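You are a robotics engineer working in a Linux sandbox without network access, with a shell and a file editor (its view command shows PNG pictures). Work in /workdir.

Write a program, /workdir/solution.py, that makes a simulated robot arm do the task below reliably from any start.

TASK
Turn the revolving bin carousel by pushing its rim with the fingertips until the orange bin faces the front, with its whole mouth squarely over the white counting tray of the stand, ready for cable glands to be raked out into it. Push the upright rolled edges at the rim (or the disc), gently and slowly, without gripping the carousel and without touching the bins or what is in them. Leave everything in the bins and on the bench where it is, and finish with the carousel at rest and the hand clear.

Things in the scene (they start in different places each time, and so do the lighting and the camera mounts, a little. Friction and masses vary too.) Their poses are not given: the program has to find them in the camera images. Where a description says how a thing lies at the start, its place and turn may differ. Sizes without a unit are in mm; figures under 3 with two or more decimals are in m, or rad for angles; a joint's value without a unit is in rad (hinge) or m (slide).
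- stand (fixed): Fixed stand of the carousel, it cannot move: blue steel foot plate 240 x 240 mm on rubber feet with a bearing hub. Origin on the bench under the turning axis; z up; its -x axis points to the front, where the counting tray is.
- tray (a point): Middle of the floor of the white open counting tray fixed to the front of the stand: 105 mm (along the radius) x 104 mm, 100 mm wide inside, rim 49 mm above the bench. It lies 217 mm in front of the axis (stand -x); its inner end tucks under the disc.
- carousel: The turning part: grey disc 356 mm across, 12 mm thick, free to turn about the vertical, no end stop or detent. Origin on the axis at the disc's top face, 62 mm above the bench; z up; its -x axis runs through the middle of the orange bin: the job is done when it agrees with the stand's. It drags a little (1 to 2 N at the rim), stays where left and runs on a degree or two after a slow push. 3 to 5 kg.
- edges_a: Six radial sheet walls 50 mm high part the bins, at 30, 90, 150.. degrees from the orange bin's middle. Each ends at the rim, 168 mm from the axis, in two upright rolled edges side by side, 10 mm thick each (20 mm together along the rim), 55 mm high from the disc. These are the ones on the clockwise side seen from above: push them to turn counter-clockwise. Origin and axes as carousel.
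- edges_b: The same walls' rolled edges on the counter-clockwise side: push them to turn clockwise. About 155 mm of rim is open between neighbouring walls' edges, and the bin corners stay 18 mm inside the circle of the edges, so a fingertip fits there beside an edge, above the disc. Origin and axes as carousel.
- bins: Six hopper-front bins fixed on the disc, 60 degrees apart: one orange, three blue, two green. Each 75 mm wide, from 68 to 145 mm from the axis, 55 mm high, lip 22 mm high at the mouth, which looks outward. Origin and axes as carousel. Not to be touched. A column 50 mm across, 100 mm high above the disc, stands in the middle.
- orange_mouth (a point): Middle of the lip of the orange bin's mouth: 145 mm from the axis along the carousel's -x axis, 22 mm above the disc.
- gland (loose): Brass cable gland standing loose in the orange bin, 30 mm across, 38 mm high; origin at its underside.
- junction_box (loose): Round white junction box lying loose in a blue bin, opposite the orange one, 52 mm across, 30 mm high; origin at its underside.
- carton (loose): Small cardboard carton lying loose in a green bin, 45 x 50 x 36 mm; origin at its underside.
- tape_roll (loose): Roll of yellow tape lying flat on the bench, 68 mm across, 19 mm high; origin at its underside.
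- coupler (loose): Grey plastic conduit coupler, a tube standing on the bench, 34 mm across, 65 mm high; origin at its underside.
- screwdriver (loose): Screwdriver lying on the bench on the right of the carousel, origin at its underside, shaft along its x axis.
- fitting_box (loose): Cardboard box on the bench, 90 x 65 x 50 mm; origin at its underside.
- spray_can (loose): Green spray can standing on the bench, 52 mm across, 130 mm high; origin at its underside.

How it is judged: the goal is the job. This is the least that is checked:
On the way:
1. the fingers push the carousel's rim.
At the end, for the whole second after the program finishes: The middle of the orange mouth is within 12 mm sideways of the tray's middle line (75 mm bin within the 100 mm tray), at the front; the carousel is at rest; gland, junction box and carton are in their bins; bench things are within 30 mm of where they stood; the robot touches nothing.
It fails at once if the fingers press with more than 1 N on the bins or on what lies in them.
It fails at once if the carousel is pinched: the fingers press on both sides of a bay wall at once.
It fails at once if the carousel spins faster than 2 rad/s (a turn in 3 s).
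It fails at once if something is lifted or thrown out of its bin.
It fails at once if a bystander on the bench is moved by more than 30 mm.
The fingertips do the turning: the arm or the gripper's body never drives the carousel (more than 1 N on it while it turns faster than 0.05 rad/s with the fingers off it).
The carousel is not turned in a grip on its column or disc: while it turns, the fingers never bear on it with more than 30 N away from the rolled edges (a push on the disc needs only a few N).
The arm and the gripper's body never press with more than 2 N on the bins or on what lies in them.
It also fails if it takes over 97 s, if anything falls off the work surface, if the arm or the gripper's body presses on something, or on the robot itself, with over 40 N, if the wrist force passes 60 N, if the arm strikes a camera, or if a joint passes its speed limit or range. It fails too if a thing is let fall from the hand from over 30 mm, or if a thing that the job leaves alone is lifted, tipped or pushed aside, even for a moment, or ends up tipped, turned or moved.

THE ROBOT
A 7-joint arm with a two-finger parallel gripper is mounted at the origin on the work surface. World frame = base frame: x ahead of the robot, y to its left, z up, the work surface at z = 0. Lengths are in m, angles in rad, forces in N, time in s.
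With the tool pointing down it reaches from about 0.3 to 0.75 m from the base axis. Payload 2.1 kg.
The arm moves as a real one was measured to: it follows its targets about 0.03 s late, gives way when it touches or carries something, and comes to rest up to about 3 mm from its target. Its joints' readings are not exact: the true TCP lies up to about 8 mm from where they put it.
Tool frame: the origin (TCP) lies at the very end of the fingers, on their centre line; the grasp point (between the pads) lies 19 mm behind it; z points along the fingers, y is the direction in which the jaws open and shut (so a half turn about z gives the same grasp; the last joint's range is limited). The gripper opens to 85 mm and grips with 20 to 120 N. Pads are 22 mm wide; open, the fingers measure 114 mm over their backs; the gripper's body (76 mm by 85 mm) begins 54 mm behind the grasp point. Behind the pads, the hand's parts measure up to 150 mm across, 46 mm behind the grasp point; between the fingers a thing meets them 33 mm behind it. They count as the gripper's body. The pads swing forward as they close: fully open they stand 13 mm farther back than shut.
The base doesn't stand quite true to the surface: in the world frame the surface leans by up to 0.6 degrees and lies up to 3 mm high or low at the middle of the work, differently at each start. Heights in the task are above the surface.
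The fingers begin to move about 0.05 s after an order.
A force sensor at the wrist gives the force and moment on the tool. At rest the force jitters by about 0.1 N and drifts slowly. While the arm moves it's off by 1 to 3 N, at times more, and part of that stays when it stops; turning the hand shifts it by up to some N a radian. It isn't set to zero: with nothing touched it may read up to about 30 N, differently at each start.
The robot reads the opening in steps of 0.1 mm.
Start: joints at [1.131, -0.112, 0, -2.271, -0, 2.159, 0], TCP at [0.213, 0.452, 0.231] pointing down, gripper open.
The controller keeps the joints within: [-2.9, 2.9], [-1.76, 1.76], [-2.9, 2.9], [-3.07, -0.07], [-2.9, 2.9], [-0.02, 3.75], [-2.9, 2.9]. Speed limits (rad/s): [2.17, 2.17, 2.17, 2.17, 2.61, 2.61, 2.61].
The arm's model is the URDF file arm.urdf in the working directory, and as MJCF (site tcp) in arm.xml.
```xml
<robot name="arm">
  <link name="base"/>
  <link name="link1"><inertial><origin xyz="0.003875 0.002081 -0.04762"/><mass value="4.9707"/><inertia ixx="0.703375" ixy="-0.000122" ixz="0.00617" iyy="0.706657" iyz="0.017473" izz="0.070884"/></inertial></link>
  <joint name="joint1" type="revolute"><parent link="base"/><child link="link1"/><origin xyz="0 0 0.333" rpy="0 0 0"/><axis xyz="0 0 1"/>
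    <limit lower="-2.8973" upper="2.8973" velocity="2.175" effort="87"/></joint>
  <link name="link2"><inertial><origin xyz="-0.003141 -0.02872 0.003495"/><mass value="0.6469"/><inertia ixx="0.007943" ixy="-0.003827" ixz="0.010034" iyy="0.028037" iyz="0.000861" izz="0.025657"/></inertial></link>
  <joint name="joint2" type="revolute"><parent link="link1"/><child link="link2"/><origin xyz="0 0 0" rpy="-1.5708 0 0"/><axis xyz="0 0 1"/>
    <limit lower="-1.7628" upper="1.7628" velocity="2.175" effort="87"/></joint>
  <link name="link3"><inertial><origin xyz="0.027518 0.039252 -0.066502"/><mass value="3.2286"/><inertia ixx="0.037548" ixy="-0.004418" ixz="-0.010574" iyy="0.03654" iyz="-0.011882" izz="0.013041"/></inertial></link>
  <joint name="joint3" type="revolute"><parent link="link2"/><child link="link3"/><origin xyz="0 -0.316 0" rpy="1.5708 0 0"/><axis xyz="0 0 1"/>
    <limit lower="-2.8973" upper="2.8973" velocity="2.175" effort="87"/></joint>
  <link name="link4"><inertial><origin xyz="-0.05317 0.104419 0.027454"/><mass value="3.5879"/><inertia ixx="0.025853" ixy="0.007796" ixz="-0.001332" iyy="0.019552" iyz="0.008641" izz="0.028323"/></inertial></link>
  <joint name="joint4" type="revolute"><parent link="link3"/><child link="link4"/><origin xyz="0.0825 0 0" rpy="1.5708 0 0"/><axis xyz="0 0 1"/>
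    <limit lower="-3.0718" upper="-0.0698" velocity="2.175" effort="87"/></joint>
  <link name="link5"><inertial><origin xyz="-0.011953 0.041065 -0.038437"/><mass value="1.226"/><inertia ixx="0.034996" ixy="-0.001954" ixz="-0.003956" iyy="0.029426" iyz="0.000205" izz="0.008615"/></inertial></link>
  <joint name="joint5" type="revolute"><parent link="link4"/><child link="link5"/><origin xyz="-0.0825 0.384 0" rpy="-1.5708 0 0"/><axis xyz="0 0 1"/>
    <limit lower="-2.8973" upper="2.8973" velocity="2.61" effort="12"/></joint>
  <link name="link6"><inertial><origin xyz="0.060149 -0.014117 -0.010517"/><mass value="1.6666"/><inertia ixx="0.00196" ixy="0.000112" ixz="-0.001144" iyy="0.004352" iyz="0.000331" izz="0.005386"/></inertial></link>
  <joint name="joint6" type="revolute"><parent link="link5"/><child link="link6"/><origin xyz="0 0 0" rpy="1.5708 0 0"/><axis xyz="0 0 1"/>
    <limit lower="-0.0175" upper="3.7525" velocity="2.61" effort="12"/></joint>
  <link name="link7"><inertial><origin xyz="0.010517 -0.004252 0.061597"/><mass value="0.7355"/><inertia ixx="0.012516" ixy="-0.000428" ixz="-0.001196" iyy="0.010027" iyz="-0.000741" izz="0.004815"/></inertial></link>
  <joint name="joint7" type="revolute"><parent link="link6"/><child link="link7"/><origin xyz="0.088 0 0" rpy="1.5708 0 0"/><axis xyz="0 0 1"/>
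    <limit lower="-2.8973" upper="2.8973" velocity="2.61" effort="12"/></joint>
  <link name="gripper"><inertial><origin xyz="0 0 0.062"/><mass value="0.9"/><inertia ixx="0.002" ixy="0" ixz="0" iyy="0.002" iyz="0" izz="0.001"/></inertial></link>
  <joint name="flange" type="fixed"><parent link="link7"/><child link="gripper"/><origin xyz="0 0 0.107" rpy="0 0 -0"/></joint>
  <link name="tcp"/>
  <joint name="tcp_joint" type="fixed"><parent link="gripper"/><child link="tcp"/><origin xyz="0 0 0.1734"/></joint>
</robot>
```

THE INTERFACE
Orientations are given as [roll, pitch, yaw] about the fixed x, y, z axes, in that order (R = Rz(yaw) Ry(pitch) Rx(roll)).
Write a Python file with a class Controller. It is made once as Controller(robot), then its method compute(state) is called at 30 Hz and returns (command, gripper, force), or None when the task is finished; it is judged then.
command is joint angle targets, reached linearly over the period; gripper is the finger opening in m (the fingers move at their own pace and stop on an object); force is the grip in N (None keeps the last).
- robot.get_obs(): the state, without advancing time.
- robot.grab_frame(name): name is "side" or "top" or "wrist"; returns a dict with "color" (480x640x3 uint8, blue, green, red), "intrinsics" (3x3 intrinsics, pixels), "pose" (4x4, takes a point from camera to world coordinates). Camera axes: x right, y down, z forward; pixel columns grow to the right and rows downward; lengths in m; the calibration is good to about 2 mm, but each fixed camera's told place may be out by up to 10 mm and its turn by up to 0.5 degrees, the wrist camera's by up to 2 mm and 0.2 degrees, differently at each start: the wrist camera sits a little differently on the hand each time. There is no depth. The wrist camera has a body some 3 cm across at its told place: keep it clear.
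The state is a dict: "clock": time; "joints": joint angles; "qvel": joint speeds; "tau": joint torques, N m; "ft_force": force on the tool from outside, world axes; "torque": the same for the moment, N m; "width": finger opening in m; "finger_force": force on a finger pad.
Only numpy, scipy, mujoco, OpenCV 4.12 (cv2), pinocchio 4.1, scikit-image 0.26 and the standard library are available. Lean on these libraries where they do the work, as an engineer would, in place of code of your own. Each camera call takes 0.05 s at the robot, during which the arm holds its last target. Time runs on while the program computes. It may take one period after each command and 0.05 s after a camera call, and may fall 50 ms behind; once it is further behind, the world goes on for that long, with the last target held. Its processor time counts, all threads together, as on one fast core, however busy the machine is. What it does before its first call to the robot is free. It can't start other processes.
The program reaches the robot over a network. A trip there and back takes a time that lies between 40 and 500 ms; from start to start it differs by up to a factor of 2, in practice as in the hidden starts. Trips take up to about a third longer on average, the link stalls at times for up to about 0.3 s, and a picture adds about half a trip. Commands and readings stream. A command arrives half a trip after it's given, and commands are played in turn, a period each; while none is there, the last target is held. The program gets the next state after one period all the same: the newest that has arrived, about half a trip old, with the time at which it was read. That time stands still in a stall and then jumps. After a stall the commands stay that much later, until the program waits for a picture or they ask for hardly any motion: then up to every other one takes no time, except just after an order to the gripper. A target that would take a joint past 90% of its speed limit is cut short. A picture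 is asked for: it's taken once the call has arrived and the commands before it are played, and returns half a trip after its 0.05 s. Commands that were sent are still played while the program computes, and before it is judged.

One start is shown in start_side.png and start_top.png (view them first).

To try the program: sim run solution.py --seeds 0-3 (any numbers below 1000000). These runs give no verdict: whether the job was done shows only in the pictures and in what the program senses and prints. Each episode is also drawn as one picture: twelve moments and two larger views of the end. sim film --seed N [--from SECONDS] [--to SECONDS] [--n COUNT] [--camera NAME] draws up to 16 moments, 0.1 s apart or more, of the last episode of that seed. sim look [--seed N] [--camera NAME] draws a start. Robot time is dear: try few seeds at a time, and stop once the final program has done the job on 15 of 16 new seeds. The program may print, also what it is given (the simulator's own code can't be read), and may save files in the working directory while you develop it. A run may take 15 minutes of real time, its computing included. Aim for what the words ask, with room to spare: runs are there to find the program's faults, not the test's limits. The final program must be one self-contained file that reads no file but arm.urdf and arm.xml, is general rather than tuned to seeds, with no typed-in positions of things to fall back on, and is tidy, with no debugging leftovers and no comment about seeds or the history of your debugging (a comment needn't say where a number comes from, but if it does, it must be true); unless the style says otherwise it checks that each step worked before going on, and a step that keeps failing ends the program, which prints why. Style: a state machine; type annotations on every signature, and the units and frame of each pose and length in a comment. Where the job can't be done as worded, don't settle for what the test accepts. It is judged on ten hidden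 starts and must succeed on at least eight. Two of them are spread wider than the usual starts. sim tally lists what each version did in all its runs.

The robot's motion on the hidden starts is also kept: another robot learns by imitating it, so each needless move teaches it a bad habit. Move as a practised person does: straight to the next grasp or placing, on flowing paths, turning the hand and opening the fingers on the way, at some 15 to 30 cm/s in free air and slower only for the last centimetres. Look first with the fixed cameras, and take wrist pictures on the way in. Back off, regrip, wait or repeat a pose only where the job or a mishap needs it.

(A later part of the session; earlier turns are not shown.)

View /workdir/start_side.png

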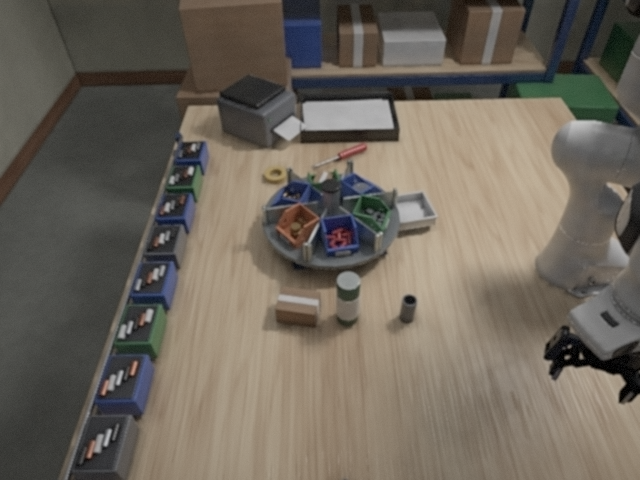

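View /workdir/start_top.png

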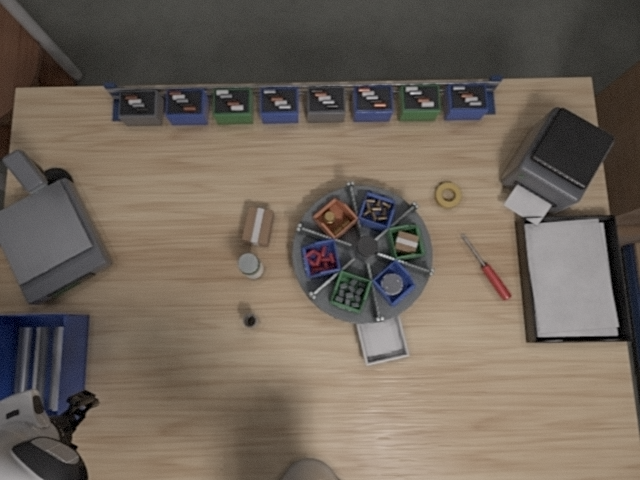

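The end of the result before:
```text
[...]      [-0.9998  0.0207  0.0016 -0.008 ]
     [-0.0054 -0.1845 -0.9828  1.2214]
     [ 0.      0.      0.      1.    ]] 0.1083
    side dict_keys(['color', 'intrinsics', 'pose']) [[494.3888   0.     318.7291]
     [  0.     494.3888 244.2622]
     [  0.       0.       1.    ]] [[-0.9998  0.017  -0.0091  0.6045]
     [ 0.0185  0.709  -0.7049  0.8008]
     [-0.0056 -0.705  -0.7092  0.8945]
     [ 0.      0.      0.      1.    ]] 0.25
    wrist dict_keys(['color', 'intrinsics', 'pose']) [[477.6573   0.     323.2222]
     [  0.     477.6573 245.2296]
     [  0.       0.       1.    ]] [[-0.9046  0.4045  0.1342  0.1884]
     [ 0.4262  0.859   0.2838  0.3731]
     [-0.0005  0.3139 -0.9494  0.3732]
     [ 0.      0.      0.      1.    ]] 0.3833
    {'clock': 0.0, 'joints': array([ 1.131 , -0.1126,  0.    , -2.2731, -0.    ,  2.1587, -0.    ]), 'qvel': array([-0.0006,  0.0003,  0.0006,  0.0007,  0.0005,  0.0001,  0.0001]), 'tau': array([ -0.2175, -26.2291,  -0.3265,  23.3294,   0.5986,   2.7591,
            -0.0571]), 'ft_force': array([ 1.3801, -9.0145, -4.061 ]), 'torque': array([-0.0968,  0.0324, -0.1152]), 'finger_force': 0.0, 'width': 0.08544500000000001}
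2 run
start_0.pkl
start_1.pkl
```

```bash
cd /workdir; cat > z.py <<'E'
import pickle,cv2,numpy as np
rows=[]
for i,(c,cs) in enumerate([((362,270),(345,220)),((305,275),(330,240))]):
    d=pickle.load(open(f'd/start_{i}.pkl','rb'))
    r=[]
    for n,p in (('top',c),('side',cs)):
        r.append(cv2.resize(d[n]['color'][p[1]-100:p[1]+100,p[0]-110:p[0]+110],None,fx=4,fy=4,interpolation=cv2.INTER_CUBIC))
    rows.append(np.hstack(r))
cv2.imwrite('m.png',np.vstack(rows))
E
python z.py
```

View /workdir/m.png

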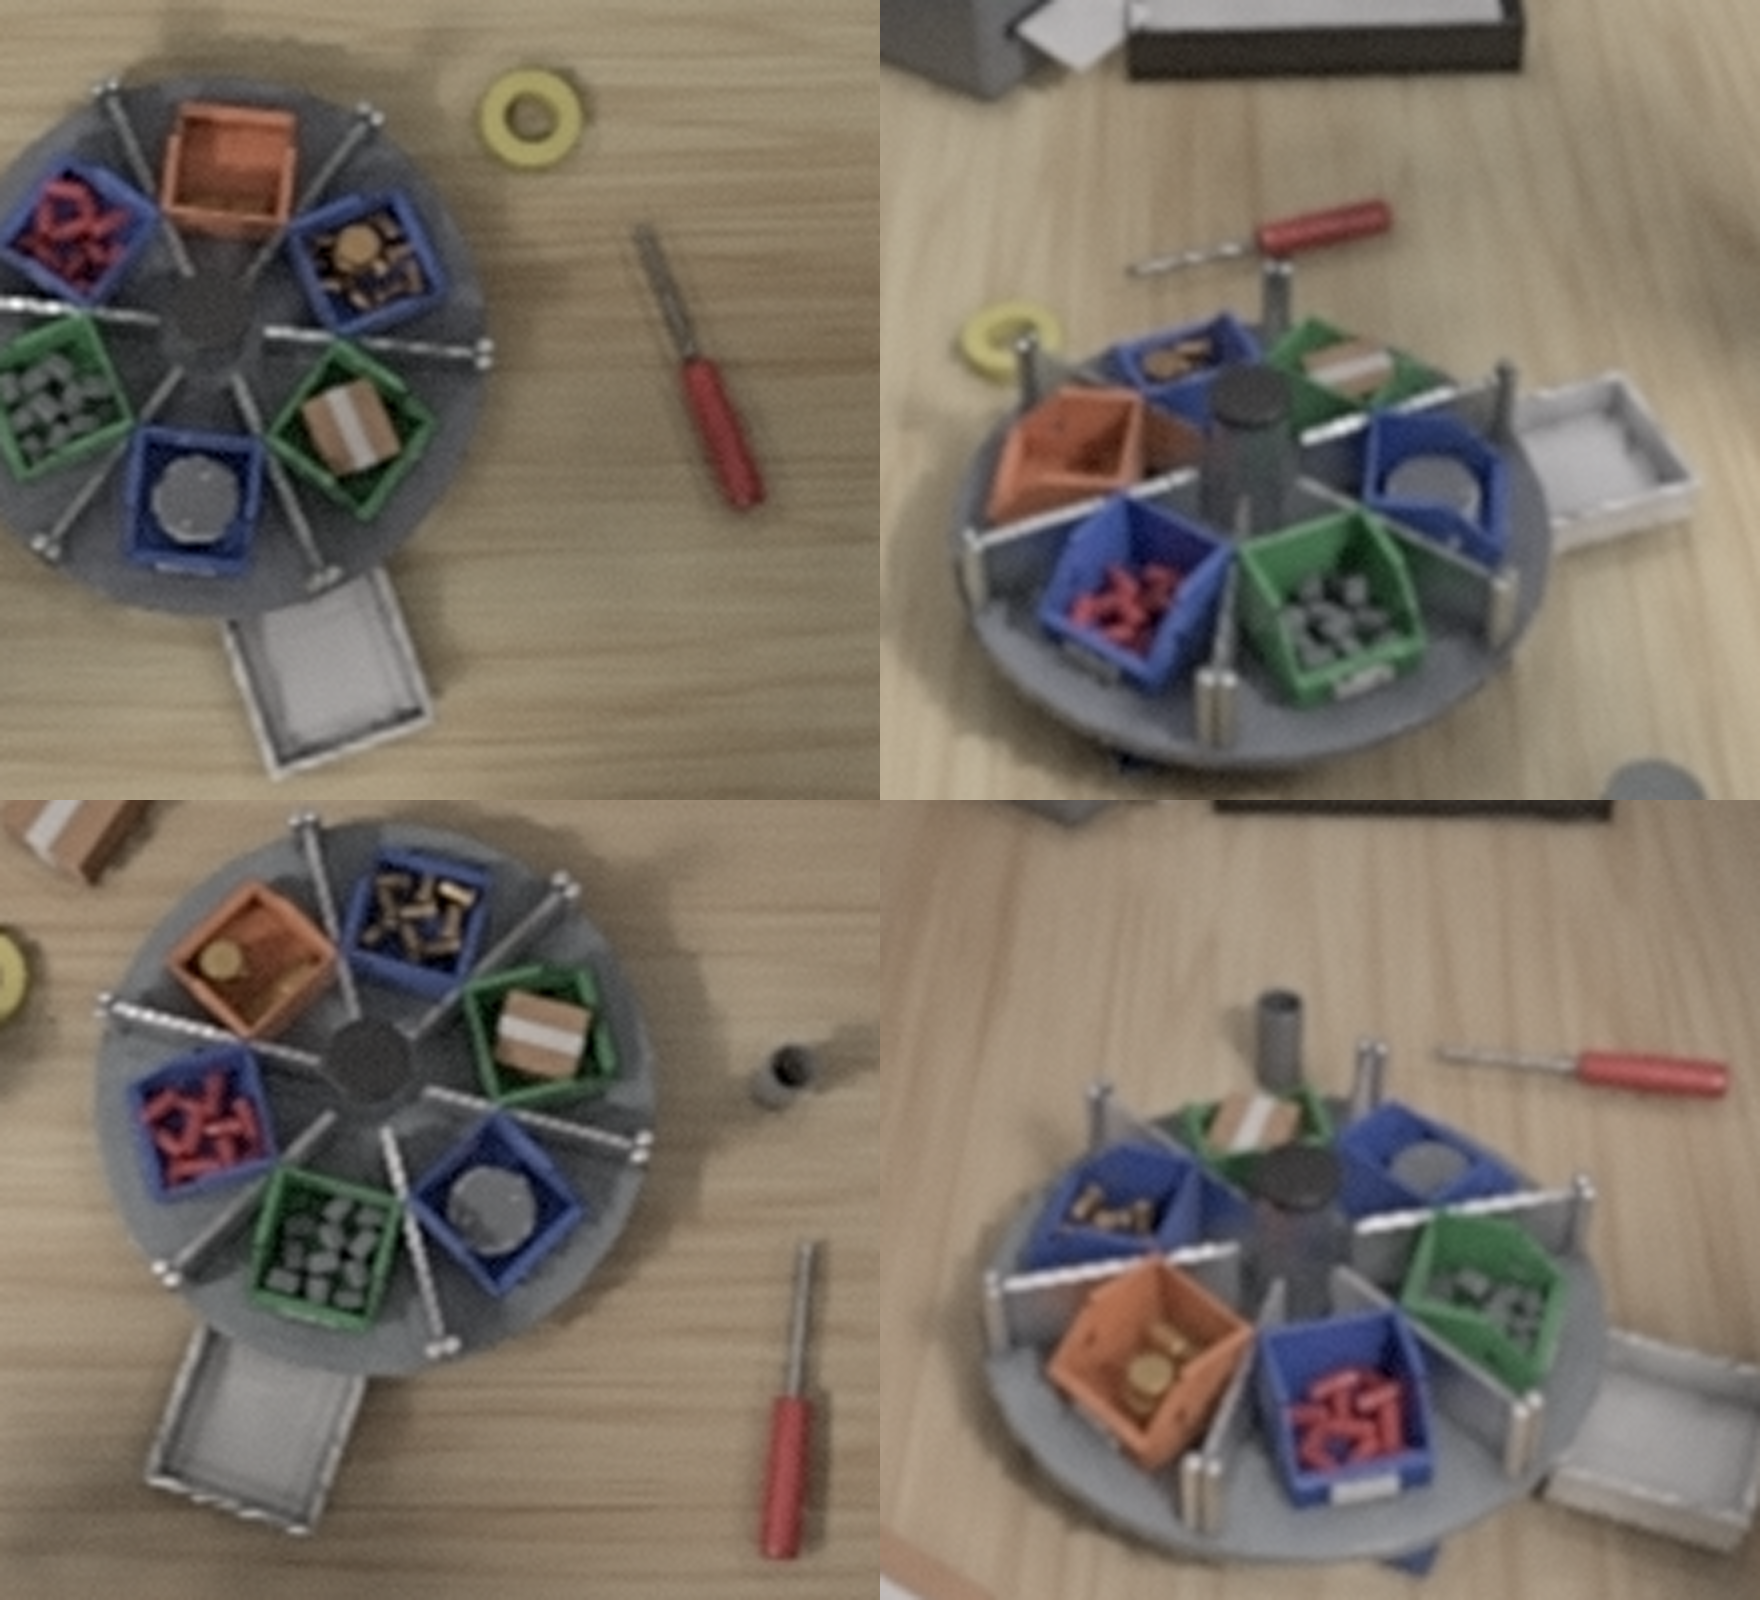

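```bash
cd /workdir; cat > hover.py <<'E'
import numpy as np, pickle, os, cv2, mujoco
from scipy.spatial.transform import Rotation as Rot
def project(f,P):
    T=f['pose'];c=(P-T[:3,3])@T[:3,:3];u=c@f['intrinsics'].T;return (u[...,:2]/u[...,2:]).astype(np.float32)
def samp(f,P):
    uv=project(f,P);return cv2.remap(f['color'].astype(np.float32),uv[...,0],uv[...,1],cv2.INTER_LINEAR)
def coarse(f):
    s=.004
    X,Y=np.meshgrid(np.arange(.15,1.0,s),np.arange(-.55,.55,s),indexing='ij')
    im=samp(f,np.stack([X,Y,0*X+.062],-1));w=(im[...,2]-im[...,0])/(im.sum(-1)+30)
    m=np.clip((np.median(w)-w)/.08,0,1)
    k=np.arange(-52,53)*s;r=np.hypot(*np.meshgrid(k,k));a=(r>.15)&(r<.178);b=(r>.178)&(r<.205)
    sc=cv2.filter2D(m,-1,(a/a.sum()-b/b.sum()).astype(np.float32));i=np.unravel_index(sc.argmax(),sc.shape)
    c=np.array([X[i],Y[i]]);A=np.radians(np.arange(360))
    def patch(u,v,z):
        u,v=[t.ravel() for t in np.meshgrid(u,v)];C,S=np.cos(A)[:,None],np.sin(A)[:,None]
        return samp(f,np.stack([c[0]+C*u-S*v,c[1]+S*u+C*v,0*C*u+z],-1))
    p=patch(np.linspace(.07,.143,12),np.linspace(-.036,.036,12),.1)
    o=(np.minimum(p[...,2]-p[...,1],2*(p[...,1]-p[...,0]))/(p.sum(-1)+30)).mean(1)
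    p=patch(np.linspace(.19,.265,12),np.linspace(-.052,.052,20),.049)
    t=(2*p[...,0]-p[...,2]).mean(1)
    return c,A[o.argmax()],A[t.argmax()],sc.max()
M=mujoco.MjModel.from_xml_path('arm.xml');D=mujoco.MjData(M)
def fk(q):
    D.qpos[:]=q;mujoco.mj_kinematics(M,D);mujoco.mj_comPos(M,D);return D.site_xpos[0].copy(),D.site_xmat[0].reshape(3,3).copy()
def ik(x,q):
    q=q.copy();R=Rot.from_euler('xyz',[np.pi,0,x[3]]).as_matrix();J=np.zeros((6,7))
    for _ in range(5):
        p,r=fk(q);mujoco.mj_jacSite(M,D,J[:3],J[3:],0);J[:,2]=0
        q+=np.linalg.lstsq(J,np.r_[x[:3]-p,Rot.from_matrix(R@r.T).as_rotvec()],rcond=None)[0]
    return q
class Controller:
    def __init__(s,r): s.r=r;s.g=s.run()
    def compute(s,st): s.st=st;return next(s.g,None)
    def run(s):
        L=[]
        def shot():
            o={n:s.r.grab_frame(n) for n in('wrist','top','side')};o['st']=s.r.get_obs();L.append(o)
        shot();c,o,t,sc=coarse(L[0]['top']);print(c,np.degrees([o,t]),sc)
        q=s.st['joints'].copy();x=np.r_[fk(q)[0],1.131]
        d=(t-o+np.pi)%(2*np.pi)-np.pi
        w=o+np.radians(30+60*np.arange(-12,12));a=w[np.argmin(abs(w+d/2-np.pi))]-np.sign(d)*.2
        for z,T,aa in((.21,75,a),(.17,20,a),(.135,20,a),(.17,20,a),(.17,70,a+d)):
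            y=np.r_[c+.17*np.array([np.cos(aa),np.sin(aa)]),z,aa-np.pi]
            for i in range(T+6):
                u=min(1,(i+1)/T);u=u*u*(3-2*u);q=ik(x+(y-x)*u,q);yield q,0.,20.
            x=y;shot()
        pickle.dump(L,open('d/hover_%d_%d.pkl'%(np.degrees(o),np.degrees(t)),'wb'))
E
python -c "
from hover import *
for i in range(2):
    c=coarse(pickle.load(open(f'd/start_{i}.pkl','rb'))['top']);print(c)
f=pickle.load(open(f'd/start_0.pkl','rb'))['top']
for i in range(1,7):
    f['color']=cv2.imread(f'pics/look_{i}.png');c=coarse(f);print(c[0],np.degrees(c[1:3]),c[3])
" && sim run hover.py --seeds 1-3; ls d
```

```text
(array([0.566, 0.002]), np.float64(6.14355896702004), np.float64(3.4557519189487724), np.float32(0.74321735))
(array([0.598, 0.022]), np.float64(0.767944870877505), np.float64(2.792526803190927), np.float32(0.73488325))
[0.566 0.002] [352. 198.] 0.7425783
[0.558 0.026] [220. 162.] 0.7666756
[ 0.642 -0.086] [264. 180.] 0.7450086
[0.562 0.09 ] [252. 161.] 0.770025
[0.562 0.186] [223. 171.] 0.7223958
[0.574 0.074] [306. 173.] 0.758055
seed 1: ran (11.67 s, 0.05 s of it while the program computed)
  peaks (forces smoothed over 0.04 s; joint_speed as a share of its limit): {'wrist_N': 1.54, 'joint_speed': 0.81}
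  printed:
    [0.566 0.002] [351. 198.] 0.74354696
seed 2: ran (12.86 s)
  peaks (forces smoothed over 0.04 s; joint_speed as a share of its limit): {'wrist_N': 1.15, 'joint_speed': 0.41}
  printed:
    [0.57  0.006] [219. 163.] 0.7670393
seed 3: ran (11.71 s)
  peaks (forces smoothed over 0.04 s; joint_speed as a share of its limit): {'wrist_N': 1.68, 'joint_speed': 0.54}
  printed:
    [ 0.63  -0.078] [269. 183.] 0.74225813
seed 1 drawn, picture: /workdir/pics/film_5_1.png
seed 2 drawn, picture: /workdir/pics/film_5_2.png
seed 3 drawn, picture: /workdir/pics/film_5_3.png
3 run
hover_219_163.pkl
hover_269_183.pkl
hover_351_198.pkl
start_0.pkl
start_1.pkl
```

```bash
cd /workdir; python -c "
import pickle,cv2,glob,numpy as np
R=[];T=[]
for n in sorted(glob.glob('d/hover*')):
    L=pickle.load(open(n,'rb'));R.append(np.hstack([L[i]['wrist']['color'] for i in (1,2,3)]));T.append(np.hstack([L[3]['top']['color'],L[5]['top']['color'],L[3]['side']['color']]))
cv2.imwrite('m.png',np.vstack(R));cv2.imwrite('m2.png',np.vstack(T))"
```

View /workdir/m.png

View /workdir/m2.png

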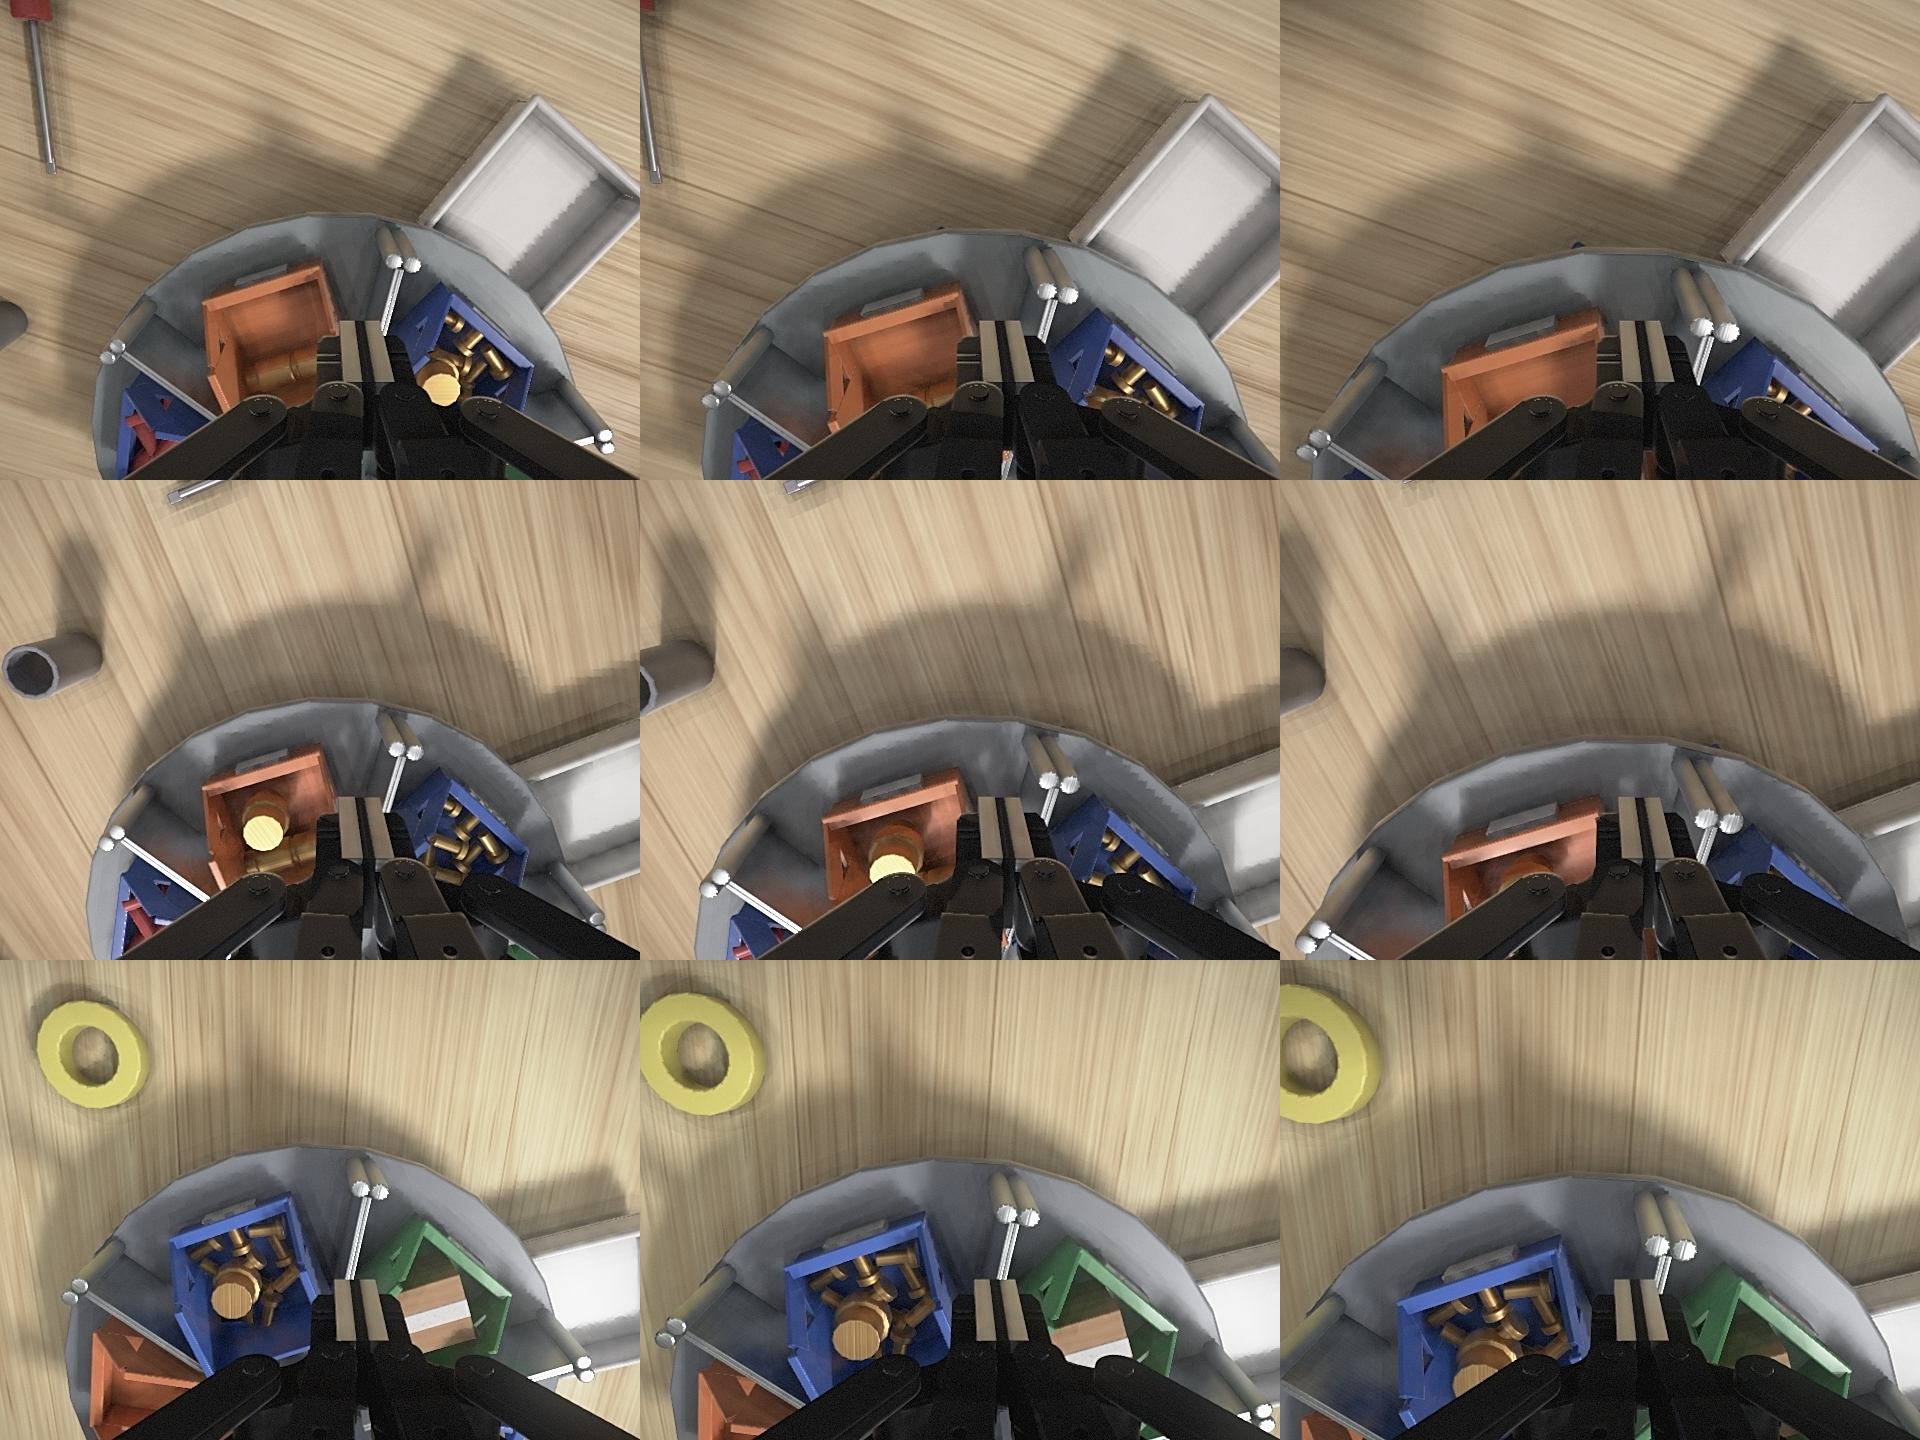

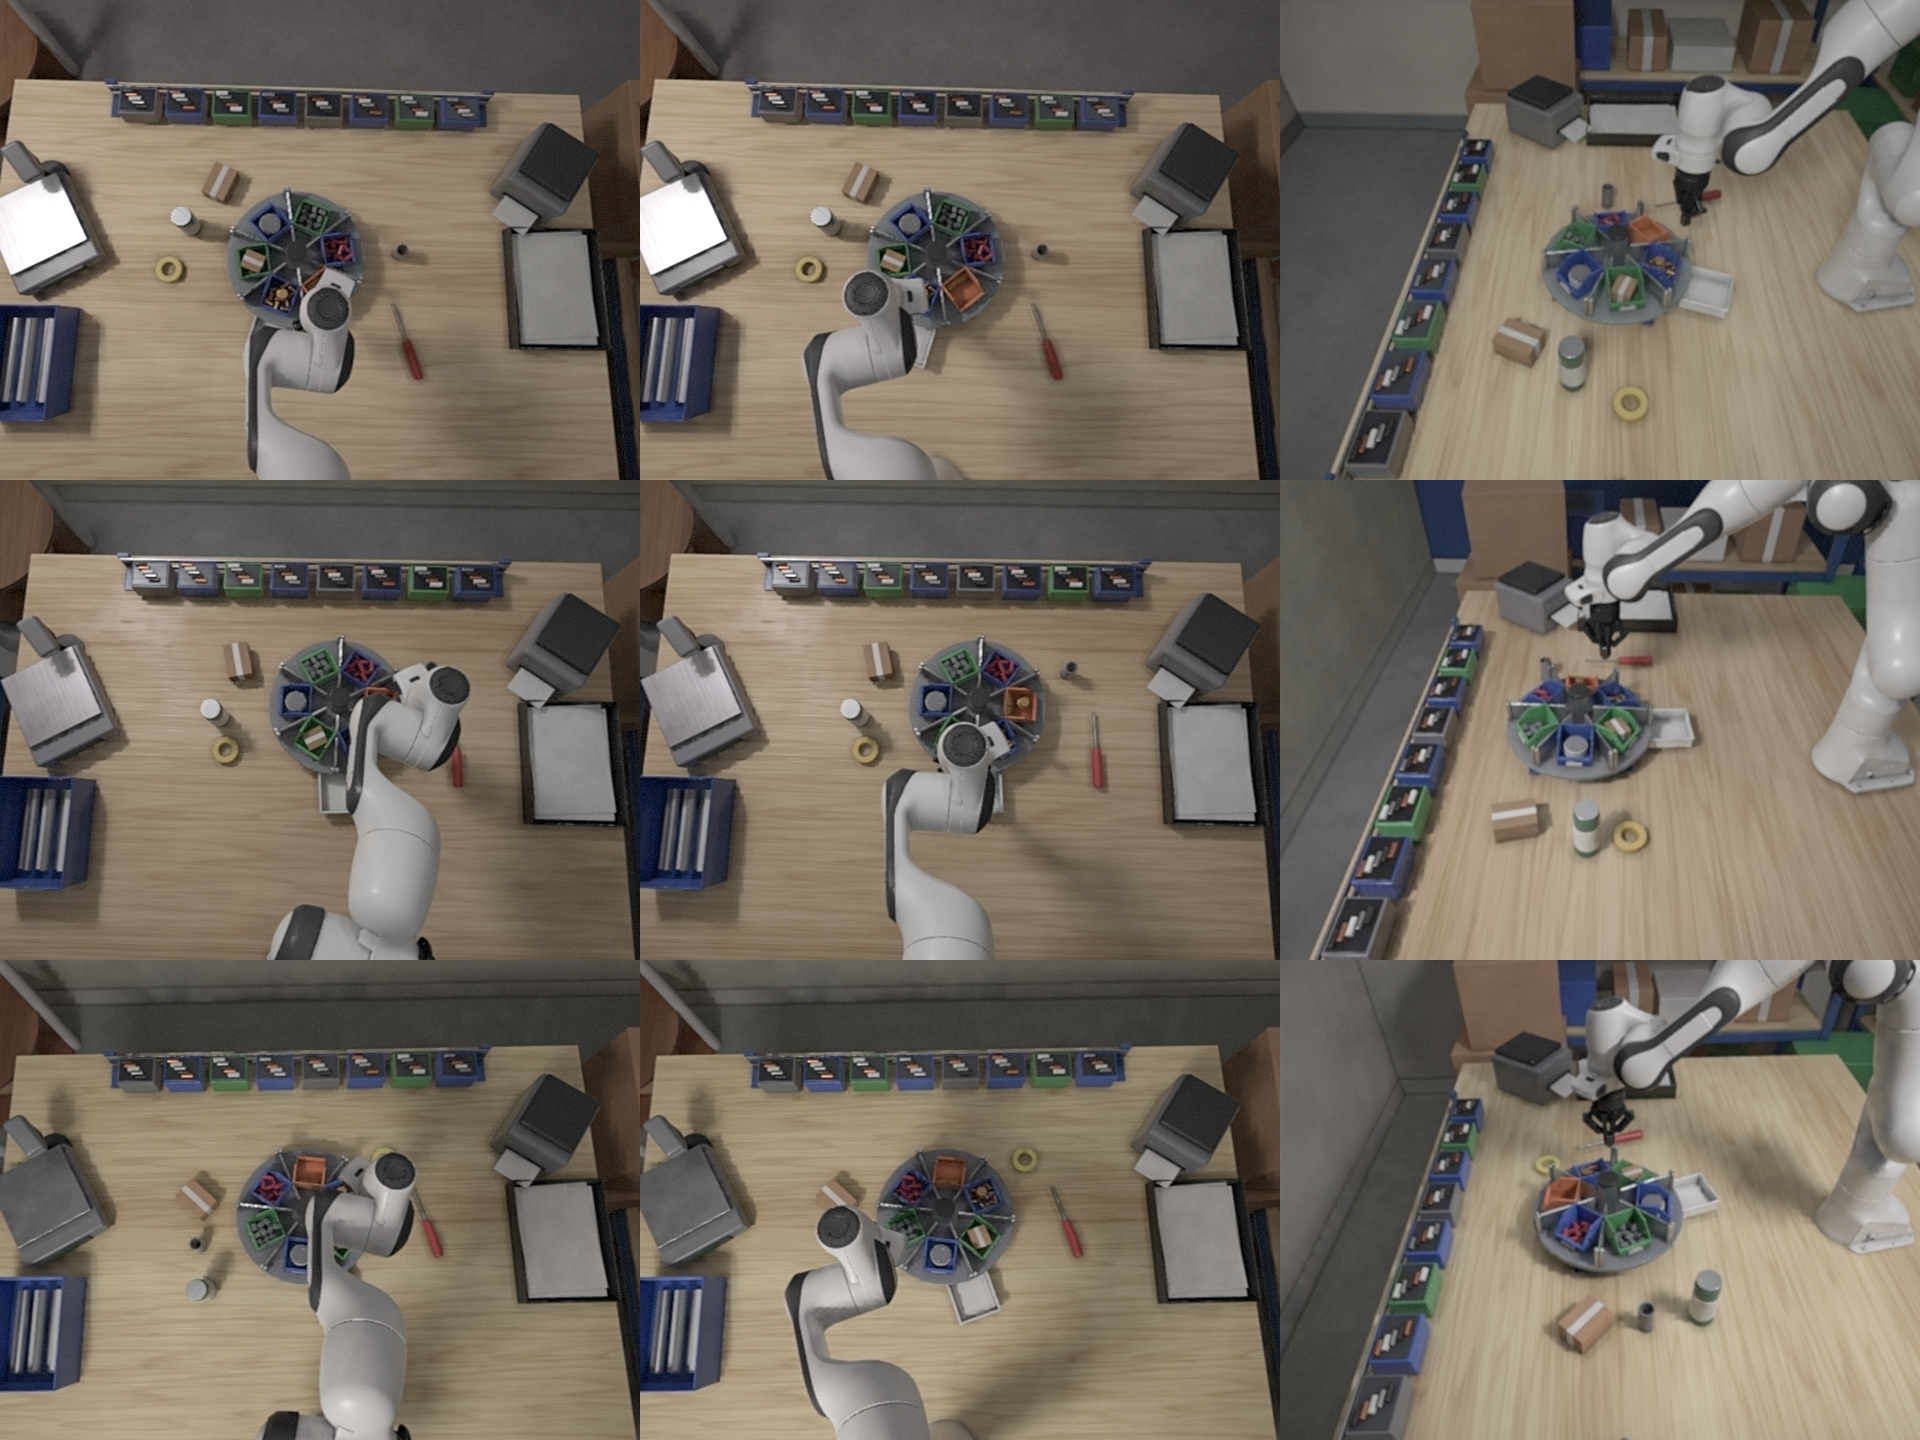

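```bash
cd /workdir; cat > solution.py <<'E'
"""Turn the bin carousel with the shut fingertips until the orange bin faces the tray.

The top camera gives the turn that is needed. A wrist picture on the way in places
the carousel relative to the hand. The fingertips then drop in behind one rolled
edge, walk it round in a single arc and lift away, and the top camera checks.

Units are m, rad, s and N. Frames:
  world   the robot's base frame; a bearing is counter-clockwise from its x axis.
  spoke   (u, v, h): u outward along a bearing from the carousel's axis, v to the
          counter-clockwise side, h up from the disc's top face.
A "centre" is the world point (m) where the axis meets the disc's top face.
A "hand pose" is the world [x, y, z (m), yaw (rad)] of the TCP, tool pointing down.
"""
from collections import deque
from collections.abc import Generator
from enum import Enum, auto
from typing import Any, NamedTuple

import cv2
import mujoco
import numpy as np
from scipy.ndimage import gaussian_filter1d
from scipy.optimize import least_squares
from scipy.spatial.transform import Rotation

# Carousel and tray: m, spoke frame.
DISC_HEIGHT = 0.062  # top face above the bench
DISC_RADIUS = 0.178
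DISC_THICKNESS = 0.012
WALL_TOP = 0.050
EDGE_RADIUS = 0.168
EDGE_THICKNESS = 0.010
EDGE_TOP = 0.055
BIN_BACK, BIN_MOUTH = 0.068, 0.145
BIN_HALF_WIDTH = 0.0375
BIN_TOP, BIN_LIP = 0.055, 0.022
TRAY_NEAR, TRAY_FAR = 0.190, 0.262  # the stretch that is well clear of the disc
TRAY_HALF_WIDTH = 0.051  # to the middle of its side walls
TRAY_RIM = 0.049 - DISC_HEIGHT
BAY = np.pi / 3  # rad from one bin, or wall, to the next

# Hand: m, spoke frame of the pushed wall.
FINGER_THICKNESS = 0.0145  # from the TCP to the back of a shut finger
PUSH_RADIUS = 0.170
PUSH_HEIGHT = 0.030
HOVER_HEIGHT = 0.140
CLEAR_HEIGHT = 0.110
ENTRY_GAP = 0.010  # between finger and rolled edge on the way down
EXIT_GAP = 0.006  # the same on the way up

# Motion.
PERIOD = 1 / 30  # s
TRAVEL_SPEED = 0.28  # m/s
VERTICAL_SPEED = 0.18  # m/s
WRIST_RATE = 1.4  # rad/s of the last joint
PUSH_RATE = 0.40  # rad/s of the carousel
MAX_REACH = 0.75  # m from the base axis
MAX_SWING = np.radians(125)  # of the hand round the rim, from the point nearest the robot
EASY_SWING = np.radians(60)
GRIP_FORCE = 20.0  # N

# Checks.
AIM_TOLERANCE = 0.005  # m of the orange mouth from the tray's middle line
BUMP_FORCE = 12.0  # N of change in the wrist force within a second
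MAX_SETBACKS = 4

Command = tuple[np.ndarray, float, float]  # joint targets (rad), opening (m), grip (N)


class StepFailed(Exception):
    """A step's check did not pass."""


# ---------------------------------------------------------------- geometry

def wrap(angle: float) -> float:
    """The same angle (rad) within half a turn of zero."""
    return (angle + np.pi) % (2 * np.pi) - np.pi


def to_world(centre: np.ndarray, bearing: np.ndarray | float, u: np.ndarray | float,
             v: np.ndarray | float, h: np.ndarray | float) -> np.ndarray:
    """World points (m) of spoke coordinates (m) at a bearing (rad), all broadcast."""
    cos, sin = np.cos(bearing), np.sin(bearing)
    return centre + np.stack(np.broadcast_arrays(u * cos - v * sin, u * sin + v * cos, h), -1)


# ---------------------------------------------------------------- vision

class View:
    """A calibrated picture that is read at world points."""

    def __init__(self, frame: dict[str, np.ndarray]) -> None:
        self.image = frame["color"].astype(np.float32)
        self.intrinsics = frame["intrinsics"]
        self.axes = frame["pose"][:3, :3]  # camera to world
        self.position = frame["pose"][:3, 3]  # m, world
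        self.bench_warmth = float(np.median(warmth(self.image[::8, ::8])))

    def colour(self, points: np.ndarray) -> np.ndarray:
        """Blue, green and red at world points (m); black outside the picture."""
        rays = (points - self.position) @ (self.axes @ self.intrinsics.T)
        pixels = (rays[..., :2] / rays[..., 2:]).astype(np.float32).reshape(len(points), -1, 2)
        return cv2.remap(self.image, pixels, None, cv2.INTER_LINEAR).reshape(points.shape)

    def greyness(self, points: np.ndarray) -> np.ndarray:
        """At world points (m): 0 for the bench's warm wood, up to 1 for colder colours."""
        return np.clip((self.bench_warmth - warmth(self.colour(points))) / 0.10, 0, 1)


def warmth(colour: np.ndarray) -> np.ndarray:
    """Red over blue, nearly independent of the brightness."""
    return (colour[..., 2] - colour[..., 0]) / (colour.sum(-1) + 30)


def find_disc(view: View) -> np.ndarray:
    """Rough centre (m, world): where a grey ring of the disc's size has wood all round it."""
    cell = 0.004  # m
    x, y = np.meshgrid(np.arange(0.15, 1.0, cell), np.arange(-0.6, 0.6, cell))
    plane = np.stack([x, y, np.full_like(x, DISC_HEIGHT)], -1)
    steps = np.arange(-52, 53) * cell
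    beyond = np.hypot(*np.meshgrid(steps, steps)) - DISC_RADIUS
    inside, outside = (-0.027 < beyond) & (beyond < 0), (0 < beyond) & (beyond < 0.027)
    match = cv2.filter2D(view.greyness(plane), -1, inside / inside.sum() - outside / outside.sum())
    if match.max() < 0.35:
        raise StepFailed("the carousel is not in the top picture")
    return plane.reshape(-1, 3)[match.argmax()]


def fit_disc(view: View, guess: np.ndarray) -> np.ndarray:
    """Centre (m, world) that fits the disc's outline, from a guess within some 30 mm."""
    bearings = np.radians(np.arange(0, 360, 2))[:, None]
    centre = guess
    for span, blur in ((0.040, 0.003), (0.012, 0.0015)):  # m across the outline
        # Where the camera sees the disc's side, the outline is its lower edge.
        outward = np.hstack([np.cos(bearings), np.sin(bearings)])
        side_seen = outward @ (view.position - centre)[:2] > DISC_RADIUS
        heights = np.where(side_seen, -DISC_THICKNESS, 0.0)
        radii, pitch = np.linspace(DISC_RADIUS - span, DISC_RADIUS + span, 81, retstep=True)
        scans = to_world(centre, bearings, radii, 0.0, heights[:, None])
        slope = gaussian_filter1d(view.greyness(scans), blur / pitch, order=1, mode="nearest")
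        drop = -slope * blur / pitch * np.sqrt(2 * np.pi)
        lit = view.colour(scans[:, 30:]).max(-1).min(-1) > 25  # not the black hand, nor off the picture
        found = lit & (drop.max(1) > 0.35)
        if found.sum() < 20:
            raise StepFailed("too little of the disc's outline is in view")
        rays = scans[found, drop[found].argmax(1)] - view.position
        fit = least_squares(outline_misfit, centre, loss="cauchy", f_scale=blur / 2, x_scale=0.01,
                            args=(view.position, rays, heights[found]))
        centre = fit.x
    if np.sum(np.abs(fit.fun) < 0.002) < 20 or abs(centre[2] - DISC_HEIGHT) > 0.025:
        raise StepFailed("the outline in the picture does not fit the disc")
    return centre


def outline_misfit(centre: np.ndarray, eye: np.ndarray, rays: np.ndarray,
                   heights: np.ndarray) -> np.ndarray:
    """How far (m) world rays from the eye miss the rim, then a weak pull to the nominal height."""
    hits = eye + rays * ((centre[2] + heights - eye[2]) / rays[:, 2])[:, None]
    misses = np.linalg.norm((hits - centre)[:, :2], axis=1) - DISC_RADIUS
    return np.append(misses, 0.1 * (centre[2] - DISC_HEIGHT))


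def line_score(view: View, centre: np.ndarray, bearings: np.ndarray, u: np.ndarray,
               v: float, h: float) -> np.ndarray:
    """Per bearing (rad), 0 to 1: how plainly a thin bright line runs along u at v, h (m, spoke)."""
    def blue(offsets: list[float]) -> np.ndarray:
        points = to_world(centre, bearings[:, None, None], u[:, None], v + np.array(offsets), h)
        return view.colour(points)[..., 0].mean(-1)

    line = blue([-0.001, 0.0, 0.001])
    flanks = np.maximum(blue([-0.005, -0.003]), blue([0.003, 0.005]))
    return np.tanh(3 * np.maximum(line - flanks, 0) / (line + 20)).mean(1)


def find_wall(view: View, centre: np.ndarray, guess: float, span: float) -> float:
    """Bearing (rad) of the wall within span of the guess, from the shiny tops of all six."""
    bearings = guess + np.arange(-span, span, np.radians(0.15))
    walls = (bearings + BAY * np.arange(6)[:, None]).ravel()
    score = line_score(view, centre, walls, np.linspace(0.095, 0.160, 14), 0.0, WALL_TOP)
    score = gaussian_filter1d(score.reshape(6, -1).sum(0), 2)
    if score.max() < 0.3 + np.median(score):
        raise StepFailed("the carousel's walls do not show in the picture")
    return float(bearings[score.argmax()])


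def find_tray(view: View, centre: np.ndarray) -> float:
    """Bearing (rad) of the tray's middle line: the white patch by the disc, then its side rims."""
    bearings = np.radians(np.arange(360))
    along = np.linspace(TRAY_NEAR, TRAY_FAR, 20)
    across = np.linspace(-TRAY_HALF_WIDTH, TRAY_HALF_WIDTH, 20)
    patch = view.colour(to_world(centre, bearings[:, None, None], along[::2, None], across, TRAY_RIM))
    white = (2 * patch[..., 0] - patch[..., 2]).mean((1, 2))
    bearings = bearings[white.argmax()] + np.radians(np.arange(-5, 5, 0.1))
    score = sum(line_score(view, centre, bearings, along, side * TRAY_HALF_WIDTH, TRAY_RIM)
                for side in (-1, 1))
    score = gaussian_filter1d(score, 3)
    if score.max() < 0.1:
        raise StepFailed("the tray does not show in the top picture")
    return float(bearings[score.argmax()])


def bin_colours(view: View, centre: np.ndarray, first: float) -> list[str | None]:
    """Colours of the bins, counter-clockwise from the bearing first (rad); None if hidden."""
    bearings = first + BAY * np.arange(6)[:, None, None]
    along = np.linspace(BIN_BACK, BIN_MOUTH, 30)[:, None]
    across = np.linspace(-BIN_HALF_WIDTH, BIN_HALF_WIDTH, 30)
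    patches = view.colour(to_world(centre, bearings, along, across, (BIN_TOP + BIN_LIP) / 2))
    hue, saturation, value = cv2.split(cv2.cvtColor(patches.reshape(6, -1, 3) / 255, cv2.COLOR_BGR2HSV))
    vivid = (saturation > 0.35) & (value > 0.15)
    hues = {"orange": (8, 30), "green": (90, 160), "blue": (205, 255)}  # degrees
    shares = np.array([(vivid & (low < hue) & (hue < high)).mean(1) for low, high in hues.values()])
    shares[0] /= 2  # brass and cardboard in other bins are nearly orange too
    return [list(hues)[share.argmax()] if share.max() > 0.15 else None for share in shares.T]
E
cat > tv.py <<'E'
import pickle,glob,time
from solution import *
np.set_printoptions(precision=4,suppress=True)
for n in sorted(glob.glob('d/hover*')):
    L=pickle.load(open(n,'rb'));t0=time.process_time();v=View(L[0]['top']);c=fit_disc(v,find_disc(v));w=find_wall(v,c,0,BAY/2+.02);t=find_tray(v,c)
    print(n,c,np.degrees([w,t]),bin_colours(v,c,w+BAY/2),v.bench_warmth,time.process_time()-t0)
    for o in L[1:]:
        t0=time.process_time();vw=View(o['wrist']);cw=fit_disc(vw,c);ww=find_wall(vw,cw,w,.07);dt=time.process_time()-t0
        try: tw=find_tray(vw,cw)
        except StepFailed: tw=0
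        vt=View(o['top']);w2=find_wall(vt,c,0,BAY/2+.02)
        print('  ',cw,np.degrees([ww,tw,w2]),bin_colours(vt,c,w2+BAY/2),round(vw.bench_warmth,3),round(dt,3))
E
python tv.py
```

```text
d/hover_219_163.pkl [0.57   0.0064 0.072 ] [  8.7541 163.2   ] ['blue', None, 'blue', 'orange', 'blue', None] 0.0833333358168602 0.0854724389999999
   [0.5745 0.0047 0.0628] [  8.1934 163.3      8.7541] ['blue', None, None, None, 'blue', None] 0.095 0.019
   [0.5741 0.0042 0.0634] [  7.7434 163.6      8.7541] ['blue', None, None, None, 'blue', None] 0.095 0.021
Traceback (most recent call last):
  File "/workdir/tv.py", line 8, in <module>
    t0=time.process_time();vw=View(o['wrist']);cw=fit_disc(vw,c);ww=find_wall(vw,cw,w,.07);dt=time.process_time()-t0
                                                                    ~~~~~~~~~^^^^^^^^^^^^^
  File "/workdir/solution.py", line 183, in find_wall
    raise StepFailed("the carousel's walls do not show in the picture")
solution.StepFailed: the carousel's walls do not show in the picture
```

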